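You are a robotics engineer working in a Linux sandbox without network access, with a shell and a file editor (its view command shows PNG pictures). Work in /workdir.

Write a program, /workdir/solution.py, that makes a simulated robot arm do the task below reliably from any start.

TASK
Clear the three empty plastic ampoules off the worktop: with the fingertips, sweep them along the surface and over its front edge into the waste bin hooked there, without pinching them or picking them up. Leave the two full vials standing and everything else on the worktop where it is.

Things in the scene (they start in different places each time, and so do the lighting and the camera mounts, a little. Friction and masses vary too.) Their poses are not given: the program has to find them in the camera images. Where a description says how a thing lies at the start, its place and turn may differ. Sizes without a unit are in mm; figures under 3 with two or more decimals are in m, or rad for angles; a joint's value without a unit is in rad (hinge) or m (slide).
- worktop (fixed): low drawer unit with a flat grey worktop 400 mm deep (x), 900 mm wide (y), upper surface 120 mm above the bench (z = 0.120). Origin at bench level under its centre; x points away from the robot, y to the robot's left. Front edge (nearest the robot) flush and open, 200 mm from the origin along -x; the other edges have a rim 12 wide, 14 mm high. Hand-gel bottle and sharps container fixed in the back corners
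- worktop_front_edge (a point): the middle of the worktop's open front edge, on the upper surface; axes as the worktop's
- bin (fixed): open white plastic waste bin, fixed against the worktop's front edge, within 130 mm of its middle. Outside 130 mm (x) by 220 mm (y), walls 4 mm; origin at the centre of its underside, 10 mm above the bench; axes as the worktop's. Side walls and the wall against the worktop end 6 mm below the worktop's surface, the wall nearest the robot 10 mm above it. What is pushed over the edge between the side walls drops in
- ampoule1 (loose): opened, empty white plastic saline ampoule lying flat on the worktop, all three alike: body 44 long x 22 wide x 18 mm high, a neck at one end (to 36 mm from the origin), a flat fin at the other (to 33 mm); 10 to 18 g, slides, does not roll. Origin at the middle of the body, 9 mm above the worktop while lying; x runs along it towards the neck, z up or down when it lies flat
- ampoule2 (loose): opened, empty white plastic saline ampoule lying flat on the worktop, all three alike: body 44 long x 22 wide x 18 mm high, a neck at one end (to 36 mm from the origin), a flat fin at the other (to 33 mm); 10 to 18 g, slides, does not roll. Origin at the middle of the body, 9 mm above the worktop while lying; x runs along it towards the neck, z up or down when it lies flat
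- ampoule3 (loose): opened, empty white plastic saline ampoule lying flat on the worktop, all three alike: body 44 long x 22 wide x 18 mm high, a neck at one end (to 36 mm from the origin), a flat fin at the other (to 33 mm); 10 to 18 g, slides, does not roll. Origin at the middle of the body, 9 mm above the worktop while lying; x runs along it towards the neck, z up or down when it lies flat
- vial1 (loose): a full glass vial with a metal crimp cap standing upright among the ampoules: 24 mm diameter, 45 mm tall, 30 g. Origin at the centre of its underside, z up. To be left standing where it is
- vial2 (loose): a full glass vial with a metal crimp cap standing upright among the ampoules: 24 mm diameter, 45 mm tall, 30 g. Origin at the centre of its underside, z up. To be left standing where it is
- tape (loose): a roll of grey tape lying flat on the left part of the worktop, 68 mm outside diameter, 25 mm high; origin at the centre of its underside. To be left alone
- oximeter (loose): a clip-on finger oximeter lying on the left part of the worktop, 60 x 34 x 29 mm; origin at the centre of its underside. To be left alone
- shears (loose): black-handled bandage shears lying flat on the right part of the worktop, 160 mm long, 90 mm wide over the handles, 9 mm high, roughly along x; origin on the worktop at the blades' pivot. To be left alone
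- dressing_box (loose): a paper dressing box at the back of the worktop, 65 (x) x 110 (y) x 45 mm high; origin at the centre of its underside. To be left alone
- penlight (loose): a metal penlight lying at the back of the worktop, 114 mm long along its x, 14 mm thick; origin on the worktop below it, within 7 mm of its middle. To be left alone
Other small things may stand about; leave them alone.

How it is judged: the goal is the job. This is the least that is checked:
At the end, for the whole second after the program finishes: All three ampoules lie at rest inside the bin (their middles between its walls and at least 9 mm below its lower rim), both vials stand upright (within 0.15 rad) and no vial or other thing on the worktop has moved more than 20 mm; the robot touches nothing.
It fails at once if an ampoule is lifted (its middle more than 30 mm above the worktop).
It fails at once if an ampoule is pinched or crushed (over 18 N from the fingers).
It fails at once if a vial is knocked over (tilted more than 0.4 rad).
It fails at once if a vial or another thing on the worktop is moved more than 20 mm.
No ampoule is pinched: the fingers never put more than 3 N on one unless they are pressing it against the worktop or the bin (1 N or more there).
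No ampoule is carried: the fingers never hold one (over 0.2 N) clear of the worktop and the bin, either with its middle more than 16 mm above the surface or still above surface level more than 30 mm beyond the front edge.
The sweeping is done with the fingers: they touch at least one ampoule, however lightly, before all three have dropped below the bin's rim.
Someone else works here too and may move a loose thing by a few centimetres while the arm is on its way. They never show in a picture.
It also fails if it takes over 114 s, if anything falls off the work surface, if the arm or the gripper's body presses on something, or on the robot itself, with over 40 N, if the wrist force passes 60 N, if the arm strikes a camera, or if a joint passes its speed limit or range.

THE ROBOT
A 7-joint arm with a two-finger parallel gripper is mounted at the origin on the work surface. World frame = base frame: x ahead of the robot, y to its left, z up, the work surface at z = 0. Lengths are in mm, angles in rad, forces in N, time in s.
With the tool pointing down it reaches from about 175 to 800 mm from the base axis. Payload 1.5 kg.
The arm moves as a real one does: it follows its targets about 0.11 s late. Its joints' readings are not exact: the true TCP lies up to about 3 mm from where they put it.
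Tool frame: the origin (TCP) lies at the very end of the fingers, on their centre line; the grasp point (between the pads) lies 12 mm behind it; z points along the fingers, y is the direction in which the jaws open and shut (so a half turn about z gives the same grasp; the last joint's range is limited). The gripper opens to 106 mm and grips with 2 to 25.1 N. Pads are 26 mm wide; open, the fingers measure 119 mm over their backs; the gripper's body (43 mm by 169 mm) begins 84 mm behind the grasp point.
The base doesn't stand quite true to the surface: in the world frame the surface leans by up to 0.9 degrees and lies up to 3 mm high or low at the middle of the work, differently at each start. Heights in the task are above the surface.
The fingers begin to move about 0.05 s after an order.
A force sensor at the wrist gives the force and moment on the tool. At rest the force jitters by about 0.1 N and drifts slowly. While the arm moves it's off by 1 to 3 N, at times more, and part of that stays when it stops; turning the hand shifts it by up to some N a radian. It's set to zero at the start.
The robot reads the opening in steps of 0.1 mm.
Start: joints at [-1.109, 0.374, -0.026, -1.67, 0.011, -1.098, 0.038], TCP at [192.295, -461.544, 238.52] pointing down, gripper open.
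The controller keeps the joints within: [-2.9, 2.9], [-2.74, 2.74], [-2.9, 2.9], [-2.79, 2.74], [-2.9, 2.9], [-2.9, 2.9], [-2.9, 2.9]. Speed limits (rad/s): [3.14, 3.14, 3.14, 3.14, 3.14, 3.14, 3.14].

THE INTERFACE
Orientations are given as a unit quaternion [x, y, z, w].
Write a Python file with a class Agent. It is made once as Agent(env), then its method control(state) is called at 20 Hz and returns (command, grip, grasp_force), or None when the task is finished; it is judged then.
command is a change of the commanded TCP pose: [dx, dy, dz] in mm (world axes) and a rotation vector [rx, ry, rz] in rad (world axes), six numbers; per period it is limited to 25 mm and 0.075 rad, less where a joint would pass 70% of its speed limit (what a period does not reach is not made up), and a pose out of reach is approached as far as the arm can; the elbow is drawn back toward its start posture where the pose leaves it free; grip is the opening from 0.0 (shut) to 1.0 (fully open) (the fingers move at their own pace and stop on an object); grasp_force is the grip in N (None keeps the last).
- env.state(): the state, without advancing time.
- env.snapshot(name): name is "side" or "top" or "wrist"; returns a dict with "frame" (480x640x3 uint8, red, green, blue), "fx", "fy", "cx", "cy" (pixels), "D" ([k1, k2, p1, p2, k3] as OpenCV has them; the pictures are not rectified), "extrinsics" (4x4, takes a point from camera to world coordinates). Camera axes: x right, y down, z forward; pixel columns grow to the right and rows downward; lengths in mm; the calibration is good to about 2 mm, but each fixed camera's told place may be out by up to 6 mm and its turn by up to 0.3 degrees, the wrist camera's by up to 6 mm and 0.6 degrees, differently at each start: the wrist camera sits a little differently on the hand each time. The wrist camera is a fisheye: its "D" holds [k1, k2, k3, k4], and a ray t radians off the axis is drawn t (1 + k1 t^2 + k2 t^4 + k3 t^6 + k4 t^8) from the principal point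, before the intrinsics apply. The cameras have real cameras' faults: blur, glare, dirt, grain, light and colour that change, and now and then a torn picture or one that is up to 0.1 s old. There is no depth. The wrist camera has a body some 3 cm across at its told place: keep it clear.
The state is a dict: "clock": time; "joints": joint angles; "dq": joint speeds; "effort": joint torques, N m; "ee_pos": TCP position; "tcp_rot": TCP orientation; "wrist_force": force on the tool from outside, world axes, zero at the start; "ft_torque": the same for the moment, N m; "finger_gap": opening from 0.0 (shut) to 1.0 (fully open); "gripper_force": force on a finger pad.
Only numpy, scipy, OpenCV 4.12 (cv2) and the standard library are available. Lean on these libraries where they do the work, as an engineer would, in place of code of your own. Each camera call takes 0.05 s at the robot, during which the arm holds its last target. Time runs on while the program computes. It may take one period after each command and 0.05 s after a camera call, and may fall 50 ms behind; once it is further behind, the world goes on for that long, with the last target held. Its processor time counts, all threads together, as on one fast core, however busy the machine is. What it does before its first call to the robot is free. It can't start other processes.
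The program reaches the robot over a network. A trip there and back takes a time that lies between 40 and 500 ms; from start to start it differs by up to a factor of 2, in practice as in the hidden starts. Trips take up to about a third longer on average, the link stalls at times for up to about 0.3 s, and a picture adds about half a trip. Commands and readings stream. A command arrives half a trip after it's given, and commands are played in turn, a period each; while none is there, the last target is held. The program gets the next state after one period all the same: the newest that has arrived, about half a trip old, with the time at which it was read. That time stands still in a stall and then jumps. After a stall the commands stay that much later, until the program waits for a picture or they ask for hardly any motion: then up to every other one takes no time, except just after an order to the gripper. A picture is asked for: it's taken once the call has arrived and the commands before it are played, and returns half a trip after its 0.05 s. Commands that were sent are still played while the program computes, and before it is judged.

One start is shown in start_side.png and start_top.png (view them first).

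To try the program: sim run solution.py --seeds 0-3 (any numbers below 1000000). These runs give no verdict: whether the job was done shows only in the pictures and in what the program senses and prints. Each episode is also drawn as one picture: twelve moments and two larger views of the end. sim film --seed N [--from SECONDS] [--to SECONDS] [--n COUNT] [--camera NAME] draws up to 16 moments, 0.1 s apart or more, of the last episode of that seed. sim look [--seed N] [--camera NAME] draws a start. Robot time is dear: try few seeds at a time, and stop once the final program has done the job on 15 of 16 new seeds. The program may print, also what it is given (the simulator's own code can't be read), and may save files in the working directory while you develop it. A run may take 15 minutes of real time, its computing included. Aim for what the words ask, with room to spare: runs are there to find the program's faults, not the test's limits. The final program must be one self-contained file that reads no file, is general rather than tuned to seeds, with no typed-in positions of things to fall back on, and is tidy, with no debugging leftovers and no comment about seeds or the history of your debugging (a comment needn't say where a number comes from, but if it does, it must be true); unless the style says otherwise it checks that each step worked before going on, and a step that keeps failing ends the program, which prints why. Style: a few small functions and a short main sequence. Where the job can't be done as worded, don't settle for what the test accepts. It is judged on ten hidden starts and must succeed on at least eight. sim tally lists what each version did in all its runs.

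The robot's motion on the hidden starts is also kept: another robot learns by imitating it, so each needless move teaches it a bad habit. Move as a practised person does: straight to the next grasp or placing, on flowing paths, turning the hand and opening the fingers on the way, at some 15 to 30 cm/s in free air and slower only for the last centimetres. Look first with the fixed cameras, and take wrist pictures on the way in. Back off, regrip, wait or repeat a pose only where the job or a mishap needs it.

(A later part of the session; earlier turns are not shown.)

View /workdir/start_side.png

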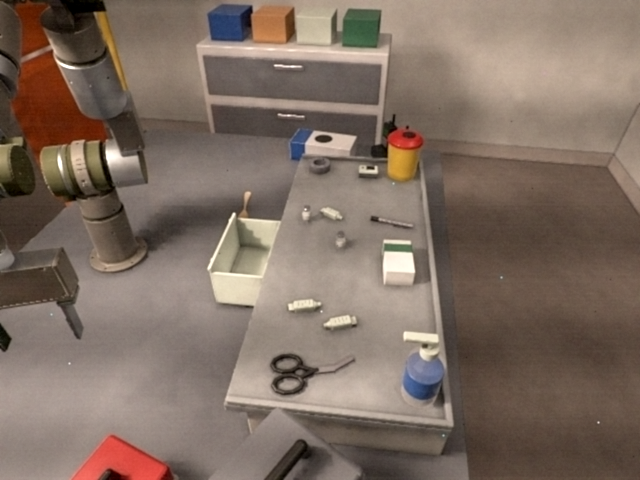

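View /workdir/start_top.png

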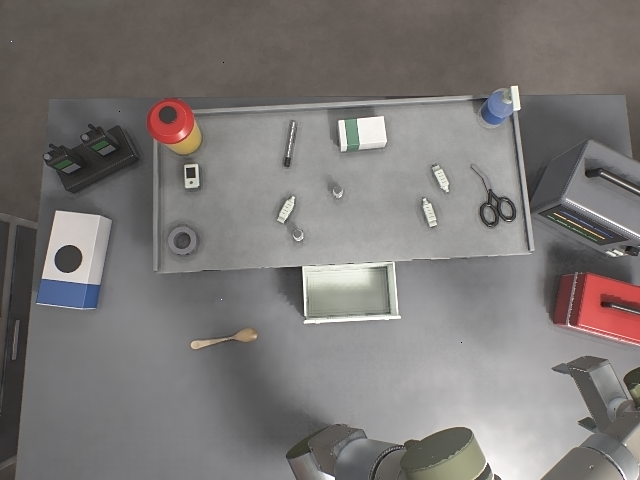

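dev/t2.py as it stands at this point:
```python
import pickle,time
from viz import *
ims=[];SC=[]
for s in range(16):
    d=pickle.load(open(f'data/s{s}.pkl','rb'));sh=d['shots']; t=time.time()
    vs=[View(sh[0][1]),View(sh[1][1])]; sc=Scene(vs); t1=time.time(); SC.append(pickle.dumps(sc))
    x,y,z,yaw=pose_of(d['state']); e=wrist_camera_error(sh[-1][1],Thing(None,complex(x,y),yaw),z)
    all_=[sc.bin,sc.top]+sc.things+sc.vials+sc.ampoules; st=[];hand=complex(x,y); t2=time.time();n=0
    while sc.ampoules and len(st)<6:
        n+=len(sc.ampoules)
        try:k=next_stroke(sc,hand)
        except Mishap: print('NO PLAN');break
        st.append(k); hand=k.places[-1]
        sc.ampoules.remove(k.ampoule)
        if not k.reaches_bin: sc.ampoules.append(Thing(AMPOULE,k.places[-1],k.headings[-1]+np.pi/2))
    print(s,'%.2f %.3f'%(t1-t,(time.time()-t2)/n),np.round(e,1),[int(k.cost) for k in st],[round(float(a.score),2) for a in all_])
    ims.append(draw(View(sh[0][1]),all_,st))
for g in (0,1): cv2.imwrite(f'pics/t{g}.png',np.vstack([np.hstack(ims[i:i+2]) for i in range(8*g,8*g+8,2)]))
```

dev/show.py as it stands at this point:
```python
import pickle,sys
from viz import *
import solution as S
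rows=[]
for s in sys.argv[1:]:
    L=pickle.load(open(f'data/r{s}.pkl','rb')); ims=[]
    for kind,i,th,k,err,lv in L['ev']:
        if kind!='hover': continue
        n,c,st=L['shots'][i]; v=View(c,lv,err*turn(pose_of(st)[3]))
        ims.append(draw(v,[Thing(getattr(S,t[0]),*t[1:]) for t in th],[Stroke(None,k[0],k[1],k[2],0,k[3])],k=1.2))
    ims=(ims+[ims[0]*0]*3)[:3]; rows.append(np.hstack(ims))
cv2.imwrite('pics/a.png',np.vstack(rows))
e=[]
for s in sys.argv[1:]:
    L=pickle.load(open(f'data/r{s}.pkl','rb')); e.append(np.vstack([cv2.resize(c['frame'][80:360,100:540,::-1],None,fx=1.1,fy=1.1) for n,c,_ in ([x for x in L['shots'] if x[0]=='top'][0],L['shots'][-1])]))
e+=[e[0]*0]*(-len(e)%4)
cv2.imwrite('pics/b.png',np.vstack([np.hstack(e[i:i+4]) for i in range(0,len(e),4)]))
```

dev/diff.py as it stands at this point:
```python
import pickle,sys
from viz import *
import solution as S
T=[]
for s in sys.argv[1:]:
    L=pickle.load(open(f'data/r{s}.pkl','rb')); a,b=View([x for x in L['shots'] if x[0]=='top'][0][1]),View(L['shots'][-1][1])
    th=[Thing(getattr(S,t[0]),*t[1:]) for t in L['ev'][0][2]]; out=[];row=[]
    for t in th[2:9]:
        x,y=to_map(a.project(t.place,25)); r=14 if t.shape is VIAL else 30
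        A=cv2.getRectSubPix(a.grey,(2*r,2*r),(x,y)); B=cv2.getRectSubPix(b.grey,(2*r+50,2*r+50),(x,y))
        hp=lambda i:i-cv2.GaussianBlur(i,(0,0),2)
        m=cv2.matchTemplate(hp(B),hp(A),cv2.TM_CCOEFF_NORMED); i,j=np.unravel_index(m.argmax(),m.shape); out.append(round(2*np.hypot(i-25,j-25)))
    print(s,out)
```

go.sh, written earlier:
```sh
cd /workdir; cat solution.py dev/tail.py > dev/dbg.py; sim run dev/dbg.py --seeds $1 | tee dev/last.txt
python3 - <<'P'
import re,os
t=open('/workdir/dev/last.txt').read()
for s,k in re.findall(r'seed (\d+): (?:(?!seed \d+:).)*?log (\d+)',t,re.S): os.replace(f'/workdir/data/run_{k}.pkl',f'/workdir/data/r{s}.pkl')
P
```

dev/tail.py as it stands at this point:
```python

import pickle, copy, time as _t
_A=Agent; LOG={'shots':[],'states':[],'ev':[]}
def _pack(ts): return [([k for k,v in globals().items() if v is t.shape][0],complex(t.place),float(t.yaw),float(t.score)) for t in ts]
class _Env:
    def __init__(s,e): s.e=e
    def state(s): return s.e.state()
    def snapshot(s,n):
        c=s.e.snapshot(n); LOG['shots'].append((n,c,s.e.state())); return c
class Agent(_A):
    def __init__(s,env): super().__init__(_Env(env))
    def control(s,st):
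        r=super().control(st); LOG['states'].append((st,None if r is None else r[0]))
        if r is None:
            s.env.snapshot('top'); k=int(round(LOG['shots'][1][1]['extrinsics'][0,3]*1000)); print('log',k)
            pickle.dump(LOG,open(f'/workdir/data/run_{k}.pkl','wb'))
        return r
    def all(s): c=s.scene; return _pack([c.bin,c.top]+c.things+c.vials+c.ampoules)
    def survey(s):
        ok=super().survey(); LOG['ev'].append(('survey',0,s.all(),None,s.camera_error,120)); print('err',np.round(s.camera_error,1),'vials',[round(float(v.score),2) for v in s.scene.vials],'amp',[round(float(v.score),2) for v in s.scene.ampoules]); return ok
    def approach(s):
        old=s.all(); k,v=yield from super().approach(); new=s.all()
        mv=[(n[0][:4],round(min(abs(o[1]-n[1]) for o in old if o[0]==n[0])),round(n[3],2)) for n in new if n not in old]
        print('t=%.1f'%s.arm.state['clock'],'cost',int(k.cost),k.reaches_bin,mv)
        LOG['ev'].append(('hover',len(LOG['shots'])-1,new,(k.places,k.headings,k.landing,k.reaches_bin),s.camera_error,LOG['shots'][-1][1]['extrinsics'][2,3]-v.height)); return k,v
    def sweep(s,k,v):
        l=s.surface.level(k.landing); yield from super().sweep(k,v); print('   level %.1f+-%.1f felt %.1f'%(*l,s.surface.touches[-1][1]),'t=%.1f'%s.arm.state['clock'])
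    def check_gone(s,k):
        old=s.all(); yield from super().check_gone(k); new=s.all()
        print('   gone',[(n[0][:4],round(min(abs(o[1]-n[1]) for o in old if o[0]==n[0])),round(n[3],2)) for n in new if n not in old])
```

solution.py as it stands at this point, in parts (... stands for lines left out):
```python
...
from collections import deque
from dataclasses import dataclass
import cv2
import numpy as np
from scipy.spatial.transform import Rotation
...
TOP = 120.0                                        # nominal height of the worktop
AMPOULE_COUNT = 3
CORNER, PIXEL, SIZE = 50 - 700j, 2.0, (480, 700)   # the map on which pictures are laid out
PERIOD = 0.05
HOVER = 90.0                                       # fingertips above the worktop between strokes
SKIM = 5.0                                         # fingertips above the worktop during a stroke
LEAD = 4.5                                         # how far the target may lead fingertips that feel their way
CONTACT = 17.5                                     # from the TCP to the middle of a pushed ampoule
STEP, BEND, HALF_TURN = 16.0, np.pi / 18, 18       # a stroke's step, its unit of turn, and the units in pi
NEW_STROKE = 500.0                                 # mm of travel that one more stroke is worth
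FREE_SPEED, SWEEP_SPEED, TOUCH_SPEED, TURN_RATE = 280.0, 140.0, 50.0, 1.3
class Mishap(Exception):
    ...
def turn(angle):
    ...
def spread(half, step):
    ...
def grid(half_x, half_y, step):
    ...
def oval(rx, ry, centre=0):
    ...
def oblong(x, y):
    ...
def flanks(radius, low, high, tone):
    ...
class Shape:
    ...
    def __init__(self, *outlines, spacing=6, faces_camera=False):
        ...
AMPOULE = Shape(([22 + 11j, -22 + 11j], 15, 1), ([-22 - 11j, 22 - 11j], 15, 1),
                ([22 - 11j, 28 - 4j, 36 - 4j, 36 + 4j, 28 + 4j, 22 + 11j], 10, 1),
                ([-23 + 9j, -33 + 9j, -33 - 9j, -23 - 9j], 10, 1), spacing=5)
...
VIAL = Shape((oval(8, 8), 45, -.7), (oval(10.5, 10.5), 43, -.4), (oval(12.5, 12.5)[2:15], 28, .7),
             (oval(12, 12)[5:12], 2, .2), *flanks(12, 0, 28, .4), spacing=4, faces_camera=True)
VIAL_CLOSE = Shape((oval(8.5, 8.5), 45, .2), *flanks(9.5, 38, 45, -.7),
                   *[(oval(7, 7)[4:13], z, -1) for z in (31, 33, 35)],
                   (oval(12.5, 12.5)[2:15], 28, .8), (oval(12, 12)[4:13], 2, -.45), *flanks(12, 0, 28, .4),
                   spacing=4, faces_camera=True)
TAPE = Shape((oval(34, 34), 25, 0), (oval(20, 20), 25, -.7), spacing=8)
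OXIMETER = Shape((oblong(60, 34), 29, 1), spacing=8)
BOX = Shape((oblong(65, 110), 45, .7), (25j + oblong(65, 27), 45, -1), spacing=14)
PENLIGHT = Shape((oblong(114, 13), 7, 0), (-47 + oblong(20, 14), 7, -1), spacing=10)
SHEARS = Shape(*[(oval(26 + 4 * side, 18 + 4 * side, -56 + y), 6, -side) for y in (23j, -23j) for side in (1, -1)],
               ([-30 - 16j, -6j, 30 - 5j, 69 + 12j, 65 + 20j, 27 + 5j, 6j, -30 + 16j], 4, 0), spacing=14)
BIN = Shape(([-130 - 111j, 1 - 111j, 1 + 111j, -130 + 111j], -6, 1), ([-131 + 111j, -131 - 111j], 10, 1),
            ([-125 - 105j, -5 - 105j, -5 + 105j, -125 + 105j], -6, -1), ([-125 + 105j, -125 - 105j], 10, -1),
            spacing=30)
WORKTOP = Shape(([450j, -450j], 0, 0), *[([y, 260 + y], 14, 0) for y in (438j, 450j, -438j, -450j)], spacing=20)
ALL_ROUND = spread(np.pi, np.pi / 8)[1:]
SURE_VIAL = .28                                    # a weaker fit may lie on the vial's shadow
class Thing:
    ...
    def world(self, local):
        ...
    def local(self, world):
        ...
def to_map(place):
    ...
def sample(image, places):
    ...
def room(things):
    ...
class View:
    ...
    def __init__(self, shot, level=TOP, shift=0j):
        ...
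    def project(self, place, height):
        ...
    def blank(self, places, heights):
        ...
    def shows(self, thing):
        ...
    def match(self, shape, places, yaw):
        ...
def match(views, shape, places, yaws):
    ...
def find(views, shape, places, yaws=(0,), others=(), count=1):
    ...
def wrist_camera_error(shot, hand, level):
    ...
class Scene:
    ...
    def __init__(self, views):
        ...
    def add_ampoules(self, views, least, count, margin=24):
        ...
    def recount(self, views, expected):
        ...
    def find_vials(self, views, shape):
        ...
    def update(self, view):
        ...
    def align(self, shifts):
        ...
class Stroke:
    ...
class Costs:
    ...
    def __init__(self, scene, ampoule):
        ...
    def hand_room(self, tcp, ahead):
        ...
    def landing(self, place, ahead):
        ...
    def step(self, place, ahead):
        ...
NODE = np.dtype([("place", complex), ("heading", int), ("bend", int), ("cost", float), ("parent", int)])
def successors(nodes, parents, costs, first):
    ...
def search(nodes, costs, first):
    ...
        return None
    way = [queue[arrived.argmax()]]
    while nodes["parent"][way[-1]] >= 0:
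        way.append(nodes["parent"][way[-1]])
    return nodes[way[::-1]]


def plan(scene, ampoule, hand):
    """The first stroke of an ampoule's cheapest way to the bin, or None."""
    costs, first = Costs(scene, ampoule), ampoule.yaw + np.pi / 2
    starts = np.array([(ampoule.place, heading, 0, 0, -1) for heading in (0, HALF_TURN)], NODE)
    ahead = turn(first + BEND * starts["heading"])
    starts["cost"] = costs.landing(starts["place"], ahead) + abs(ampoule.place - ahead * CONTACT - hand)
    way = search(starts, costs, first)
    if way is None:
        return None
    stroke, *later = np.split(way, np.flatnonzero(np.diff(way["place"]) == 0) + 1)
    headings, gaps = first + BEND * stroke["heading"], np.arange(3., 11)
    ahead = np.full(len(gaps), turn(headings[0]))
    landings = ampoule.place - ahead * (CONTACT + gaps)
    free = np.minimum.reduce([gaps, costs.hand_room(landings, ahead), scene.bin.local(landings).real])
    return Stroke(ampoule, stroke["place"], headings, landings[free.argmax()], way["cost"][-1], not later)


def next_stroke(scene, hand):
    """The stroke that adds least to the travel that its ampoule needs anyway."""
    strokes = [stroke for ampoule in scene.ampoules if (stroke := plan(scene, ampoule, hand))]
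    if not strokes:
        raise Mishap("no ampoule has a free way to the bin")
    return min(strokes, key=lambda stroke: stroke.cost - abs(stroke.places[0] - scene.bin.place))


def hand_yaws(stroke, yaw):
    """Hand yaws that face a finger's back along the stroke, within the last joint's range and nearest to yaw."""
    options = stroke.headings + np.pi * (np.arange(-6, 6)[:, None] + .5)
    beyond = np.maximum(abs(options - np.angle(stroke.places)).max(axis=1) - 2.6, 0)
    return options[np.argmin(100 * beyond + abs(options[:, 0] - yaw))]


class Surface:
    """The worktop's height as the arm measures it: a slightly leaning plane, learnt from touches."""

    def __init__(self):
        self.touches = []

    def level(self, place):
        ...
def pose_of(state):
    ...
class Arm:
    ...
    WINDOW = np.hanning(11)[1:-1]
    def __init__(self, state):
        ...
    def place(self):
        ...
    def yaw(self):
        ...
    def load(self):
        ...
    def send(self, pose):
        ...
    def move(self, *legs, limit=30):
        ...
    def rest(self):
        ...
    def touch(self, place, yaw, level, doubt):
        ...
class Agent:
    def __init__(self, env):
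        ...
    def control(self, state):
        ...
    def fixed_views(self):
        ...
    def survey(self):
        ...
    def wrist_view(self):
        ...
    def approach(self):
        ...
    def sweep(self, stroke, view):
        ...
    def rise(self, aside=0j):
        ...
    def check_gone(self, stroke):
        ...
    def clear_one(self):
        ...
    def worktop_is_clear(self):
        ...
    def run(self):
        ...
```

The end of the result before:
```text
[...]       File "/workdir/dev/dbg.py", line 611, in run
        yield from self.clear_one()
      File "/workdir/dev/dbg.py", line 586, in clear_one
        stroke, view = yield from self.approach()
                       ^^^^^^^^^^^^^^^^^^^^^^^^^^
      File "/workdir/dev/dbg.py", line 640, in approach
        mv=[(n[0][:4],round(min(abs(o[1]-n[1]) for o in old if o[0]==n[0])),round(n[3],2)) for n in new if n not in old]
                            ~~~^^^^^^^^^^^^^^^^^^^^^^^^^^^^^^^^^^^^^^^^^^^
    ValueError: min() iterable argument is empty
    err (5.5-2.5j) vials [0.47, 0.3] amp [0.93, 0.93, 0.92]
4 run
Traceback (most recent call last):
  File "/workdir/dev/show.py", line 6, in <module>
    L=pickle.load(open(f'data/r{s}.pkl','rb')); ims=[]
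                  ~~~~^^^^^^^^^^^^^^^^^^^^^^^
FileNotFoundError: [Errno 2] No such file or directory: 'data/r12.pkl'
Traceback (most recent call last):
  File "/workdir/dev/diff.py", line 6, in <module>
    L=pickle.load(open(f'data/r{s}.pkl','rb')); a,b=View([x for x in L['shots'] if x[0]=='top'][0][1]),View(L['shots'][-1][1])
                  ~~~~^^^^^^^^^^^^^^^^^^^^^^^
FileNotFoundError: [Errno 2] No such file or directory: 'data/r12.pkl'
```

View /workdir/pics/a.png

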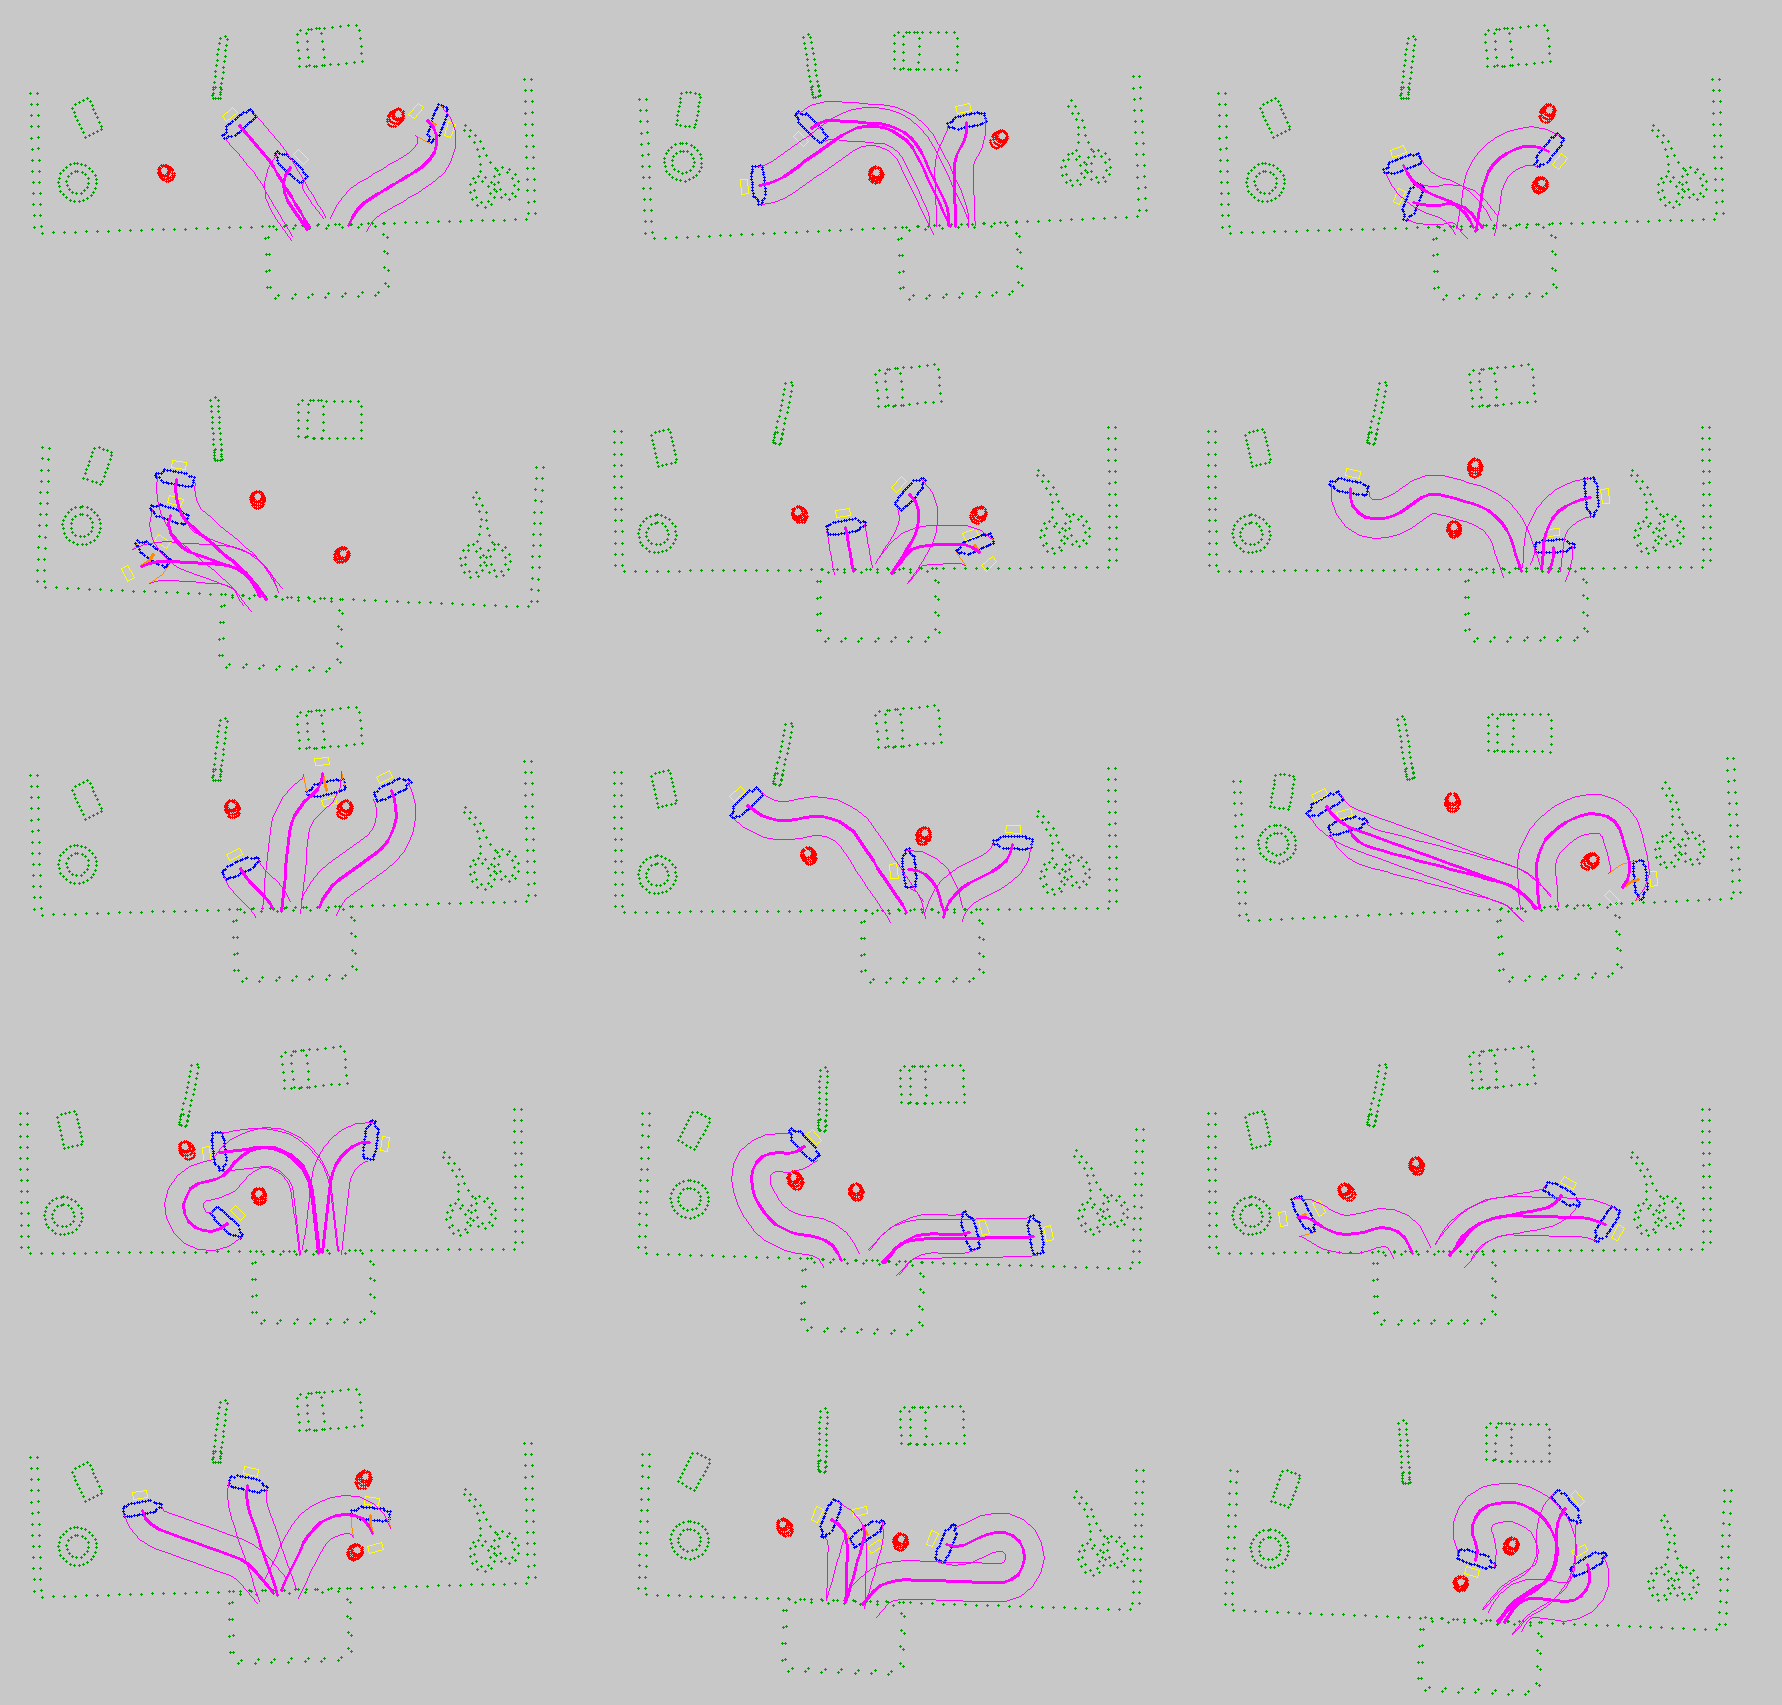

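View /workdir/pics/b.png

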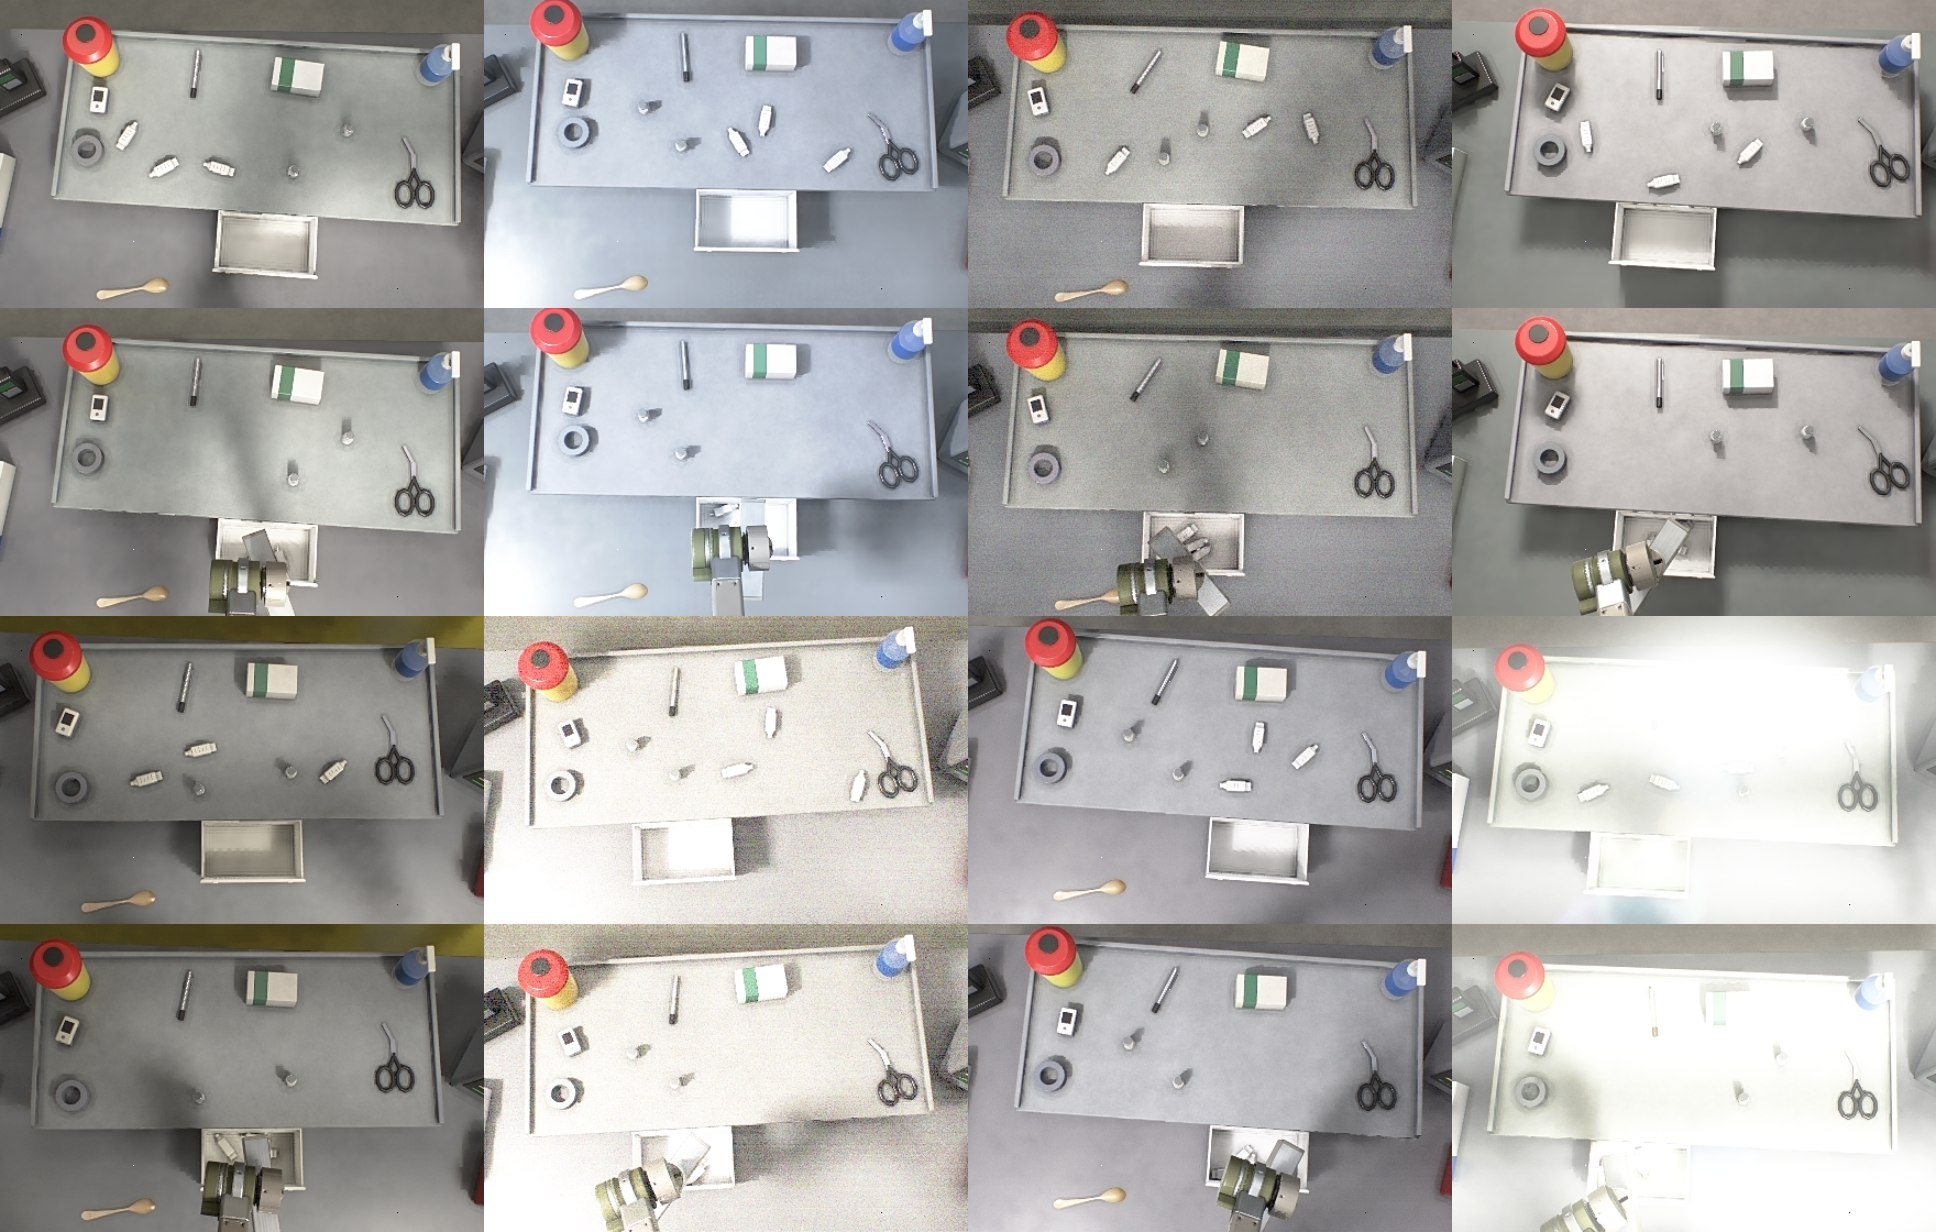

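```bash
cd /workdir; python3 - <<'E'
s=open('solution.py').read()
def R(a,b):
    global s
    assert s.count(a)==1,a
    s=s.replace(a,b)
a=s.index("def hand_yaws");b=s.index("class Surface")
s=s[:a]+'''def hand_yaws(stroke, yaw):
    """The hand's yaws along a stroke: of those that the last joint allows, the ones that start nearest to yaw."""
    options, steps = yaw_options(stroke.places, stroke.headings)
    return min(options[steps == steps.max()], key=lambda option: abs(option[0] - yaw))


'''+s[b:]
R('''def plan(scene''','''def yaw_options(places, headings):
    """Hand yaws that face a finger's back along the headings, and for how many steps the last joint allows each."""
    options = headings + np.pi * (np.arange(-6, 6)[:, None] + .5)
    return options, np.cumprod(abs(options - np.angle(places)) < 2.6, axis=1).sum(axis=1)


def plan(scene''')
R('''    stroke, *later = np.split(way, np.flatnonzero(np.diff(way["place"]) == 0) + 1)
    headings, gaps = first + BEND * stroke["heading"], np.arange(3., 11)
''','''    places, headings = way["place"], first + BEND * way["heading"]
    end = min([yaw_options(places, headings)[1].max(), *np.flatnonzero(np.diff(places) == 0) + 1])
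    gaps = np.arange(3., 11)
''')
R('''Stroke(ampoule, stroke["place"], headings, landings[free.argmax()], way["cost"][-1], not later)''','''Stroke(ampoule, places[:end], headings[:end], landings[free.argmax()], way["cost"][-1], end == len(way))''')
open('solution.py','w').write(s)
s=open('dev/tail0.py').read().replace("o[0]==n[0]","o[0][:4]==n[0][:4]").replace("for n in new if n not in old]","for n in new if n not in old and n[0][:4] in('AMPO','VIAL')]")
open('dev/tail0.py','w').write(s)
E
python3 dev/t2.py | cut -c1-50 | tail -3
cp dev/tail0.py dev/tail.py; cat >> dev/tail.py <<'E'
NEW_STROKE=100.
_B=Agent
class Agent(_B):
    def survey(s):
        ok=super().survey(); rng=np.random.default_rng(int(s.scene.bin.place.real))
        a=min(s.scene.ampoules,key=lambda a:a.place.imag); a.place+=40*turn(rng.uniform(0,6.28)); a.yaw+=.5
        return ok
E
bash dev/go.sh 12-15 | grep -v drawn; cp dev/tail0.py dev/tail.py; python3 dev/show.py 12 13 14 15; python3 dev/diff.py 12 13 14 15
```

```text
13 1.22 0.070 (5.7+6.3j) [1066, 501, 551, 174] [0.
14 0.75 0.108 (5.5+2.5j) [1036, 880, 790] [0.53, 0
15 0.85 0.157 (5-2.5j) [760, 752, 701] [0.77, 0.84
seed 12: ran (27.9 s, 1.51 s of it while the program computed)
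  peaks (forces smoothed over 0.04 s; joint_speed as a share of its limit): {'wrist_N': 15.65, 'joint_speed': 0.34}
  printed:
    err (0.3-1j) vials [0.52, 0.42] amp [0.92, 0.88, 0.87]
    t=4.0 cost 191 True [('VIAL', 5, 0.42), ('VIAL', 7, 0.47), ('AMPO', 5, 0.93), ('AMPO', 5, 0.88), ('AMPO', 33, 0.89)]
       level 120.0+-2.8 felt 121.9 t=7.4
       gone [('AMPO', 7, 0.83)]
    t=10.6 cost 301 True [('AMPO', 11, 0.9)]
       level 121.9+-1.4 felt 123.8 t=14.5
       gone []
    t=18.8 cost 504 True [('AMPO', 2, 0.91)]
       level 119.4+-2.5 felt 119.3 t=24.6
    Done: the worktop is clear
    log 381893
seed 13: ran (36.12 s, 1.43 s of it while the program computed)
  peaks (forces smoothed over 0.04 s; joint_speed as a share of its limit): {'wrist_N': 17.8, 'joint_speed': 0.39}
  printed:
    err (5.7+6.3j) vials [0.31, 0.16] amp [0.86, 0.77, 0.68]
    t=3.7 cost 561 True [('VIAL', 4, 0.31), ('VIAL', 4, 0.16), ('AMPO', 4, 0.86), ('AMPO', 36, 0.91), ('AMPO', 4, 0.68)]
       level 120.0+-2.8 felt 119.5 t=10.2
       gone [('VIAL', 7, 0.53), ('VIAL', 5, 0.51), ('AMPO', 4, 0.93), ('AMPO', 5, 0.83)]
    t=13.3 cost 268 True [('VIAL', 2, 0.46), ('AMPO', 3, 0.93)]
       level 119.6+-2.4 felt 120.2 t=18.1
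       gone [('VIAL', 7, 0.55), ('AMPO', 5, 0.66)]
    t=21.8 cost 384 False [('VIAL', 8, 0.41), ('VIAL', 13, 0.28), ('AMPO', 4, 0.93)]
       level 120.0+-0.8 felt 120.6 t=26.3
    t=30.0 cost 152 True [('VIAL', 13, 0.55), ('AMPO', 13, 0.93)]
       level 120.2+-0.5 felt 120.4 t=32.8
    Done: the worktop is clear
    log 421051
seed 14: ran (32.88 s, 1.53 s of it while the program computed)
  peaks (forces smoothed over 0.04 s; joint_speed as a share of its limit): {'wrist_N': 13.71, 'joint_speed': 0.37}
  printed:
    err (5+2j) vials [0.35, 0.26] amp [0.89, 0.87, 0.87]
    t=4.5 cost 462 True [('VIAL', 6, 0.26), ('VIAL', 11, 0.57), ('AMPO', 7, 0.94), ('AMPO', 6, 0.93), ('AMPO', 36, 0.92)]
       level 120.0+-2.9 felt 121.4 t=10.1
       gone [('VIAL', 24, 0.37), ('AMPO', 2, 0.9)]
    t=13.8 cost 493 True [('VIAL', 3, 0.55), ('AMPO', 4, 0.93)]
       level 121.5+-1.6 felt 122.4 t=19.3
       gone [('VIAL', 0, 0.28), ('AMPO', 1, 0.9)]
    t=22.8 cost 499 True [('VIAL', 7, 0.52), ('AMPO', 2, 0.94)]
       level 120.4+-1.3 felt 120.0 t=29.1
    Done: the worktop is clear
    log 397275
seed 15: ran (37.4 s, 2.97 s of it while the program computed)
  peaks (forces smoothed over 0.04 s; joint_speed as a share of its limit): {'wrist_N': 15.8, 'joint_speed': 0.36}
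  printed:
    err (5.5-2.5j) vials [0.47, 0.3] amp [0.93, 0.93, 0.92]
    t=4.5 cost 304 True [('VIAL', 4, 0.3), ('VIAL', 6, 0.55), ('AMPO', 3, 0.93), ('AMPO', 44, 0.94), ('AMPO', 4, 0.93)]
       level 120.0+-2.9 felt 115.6 t=10.1
       gone [('AMPO', 41, 0.7)]
    t=15.4 cost 499 True [('VIAL', 4, 0.55), ('AMPO', 3, 0.94)]
       level 116.8+-1.9 felt 118.4 t=20.9
       gone [('VIAL', 9, 0.36), ('AMPO', 2, 0.7)]
    t=26.3 cost 520 True [('VIAL', 7, 0.52), ('VIAL', 15, 0.32), ('AMPO', 6, 0.93), ('AMPO', 52, 0.68)]
       level 117.8+-1.2 felt 117.4 t=31.9
       gone [('VIAL', 13, 0.51), ('AMPO', 21, 0.59)]
    Mishap: no ampoule has a free way to the bin
    Mishap: no ampoule has a free way to the bin
    Mishap: no ampoule has a free way to the bin
    Mishap: no ampoule has a free way to the bin
    Stopped: too many mishaps
    log 379090
4 run
12 [0, 0, 0, 0, 0, 0, 0]
13 [0, 0, 0, 0, 0, 0, 0]
14 [0, 0, 0, 0, 0, 0, 0]
15 [0, 0, 0, 0, 0, 0, 53]
```

View /workdir/pics/a.png

View /workdir/pics/b.png

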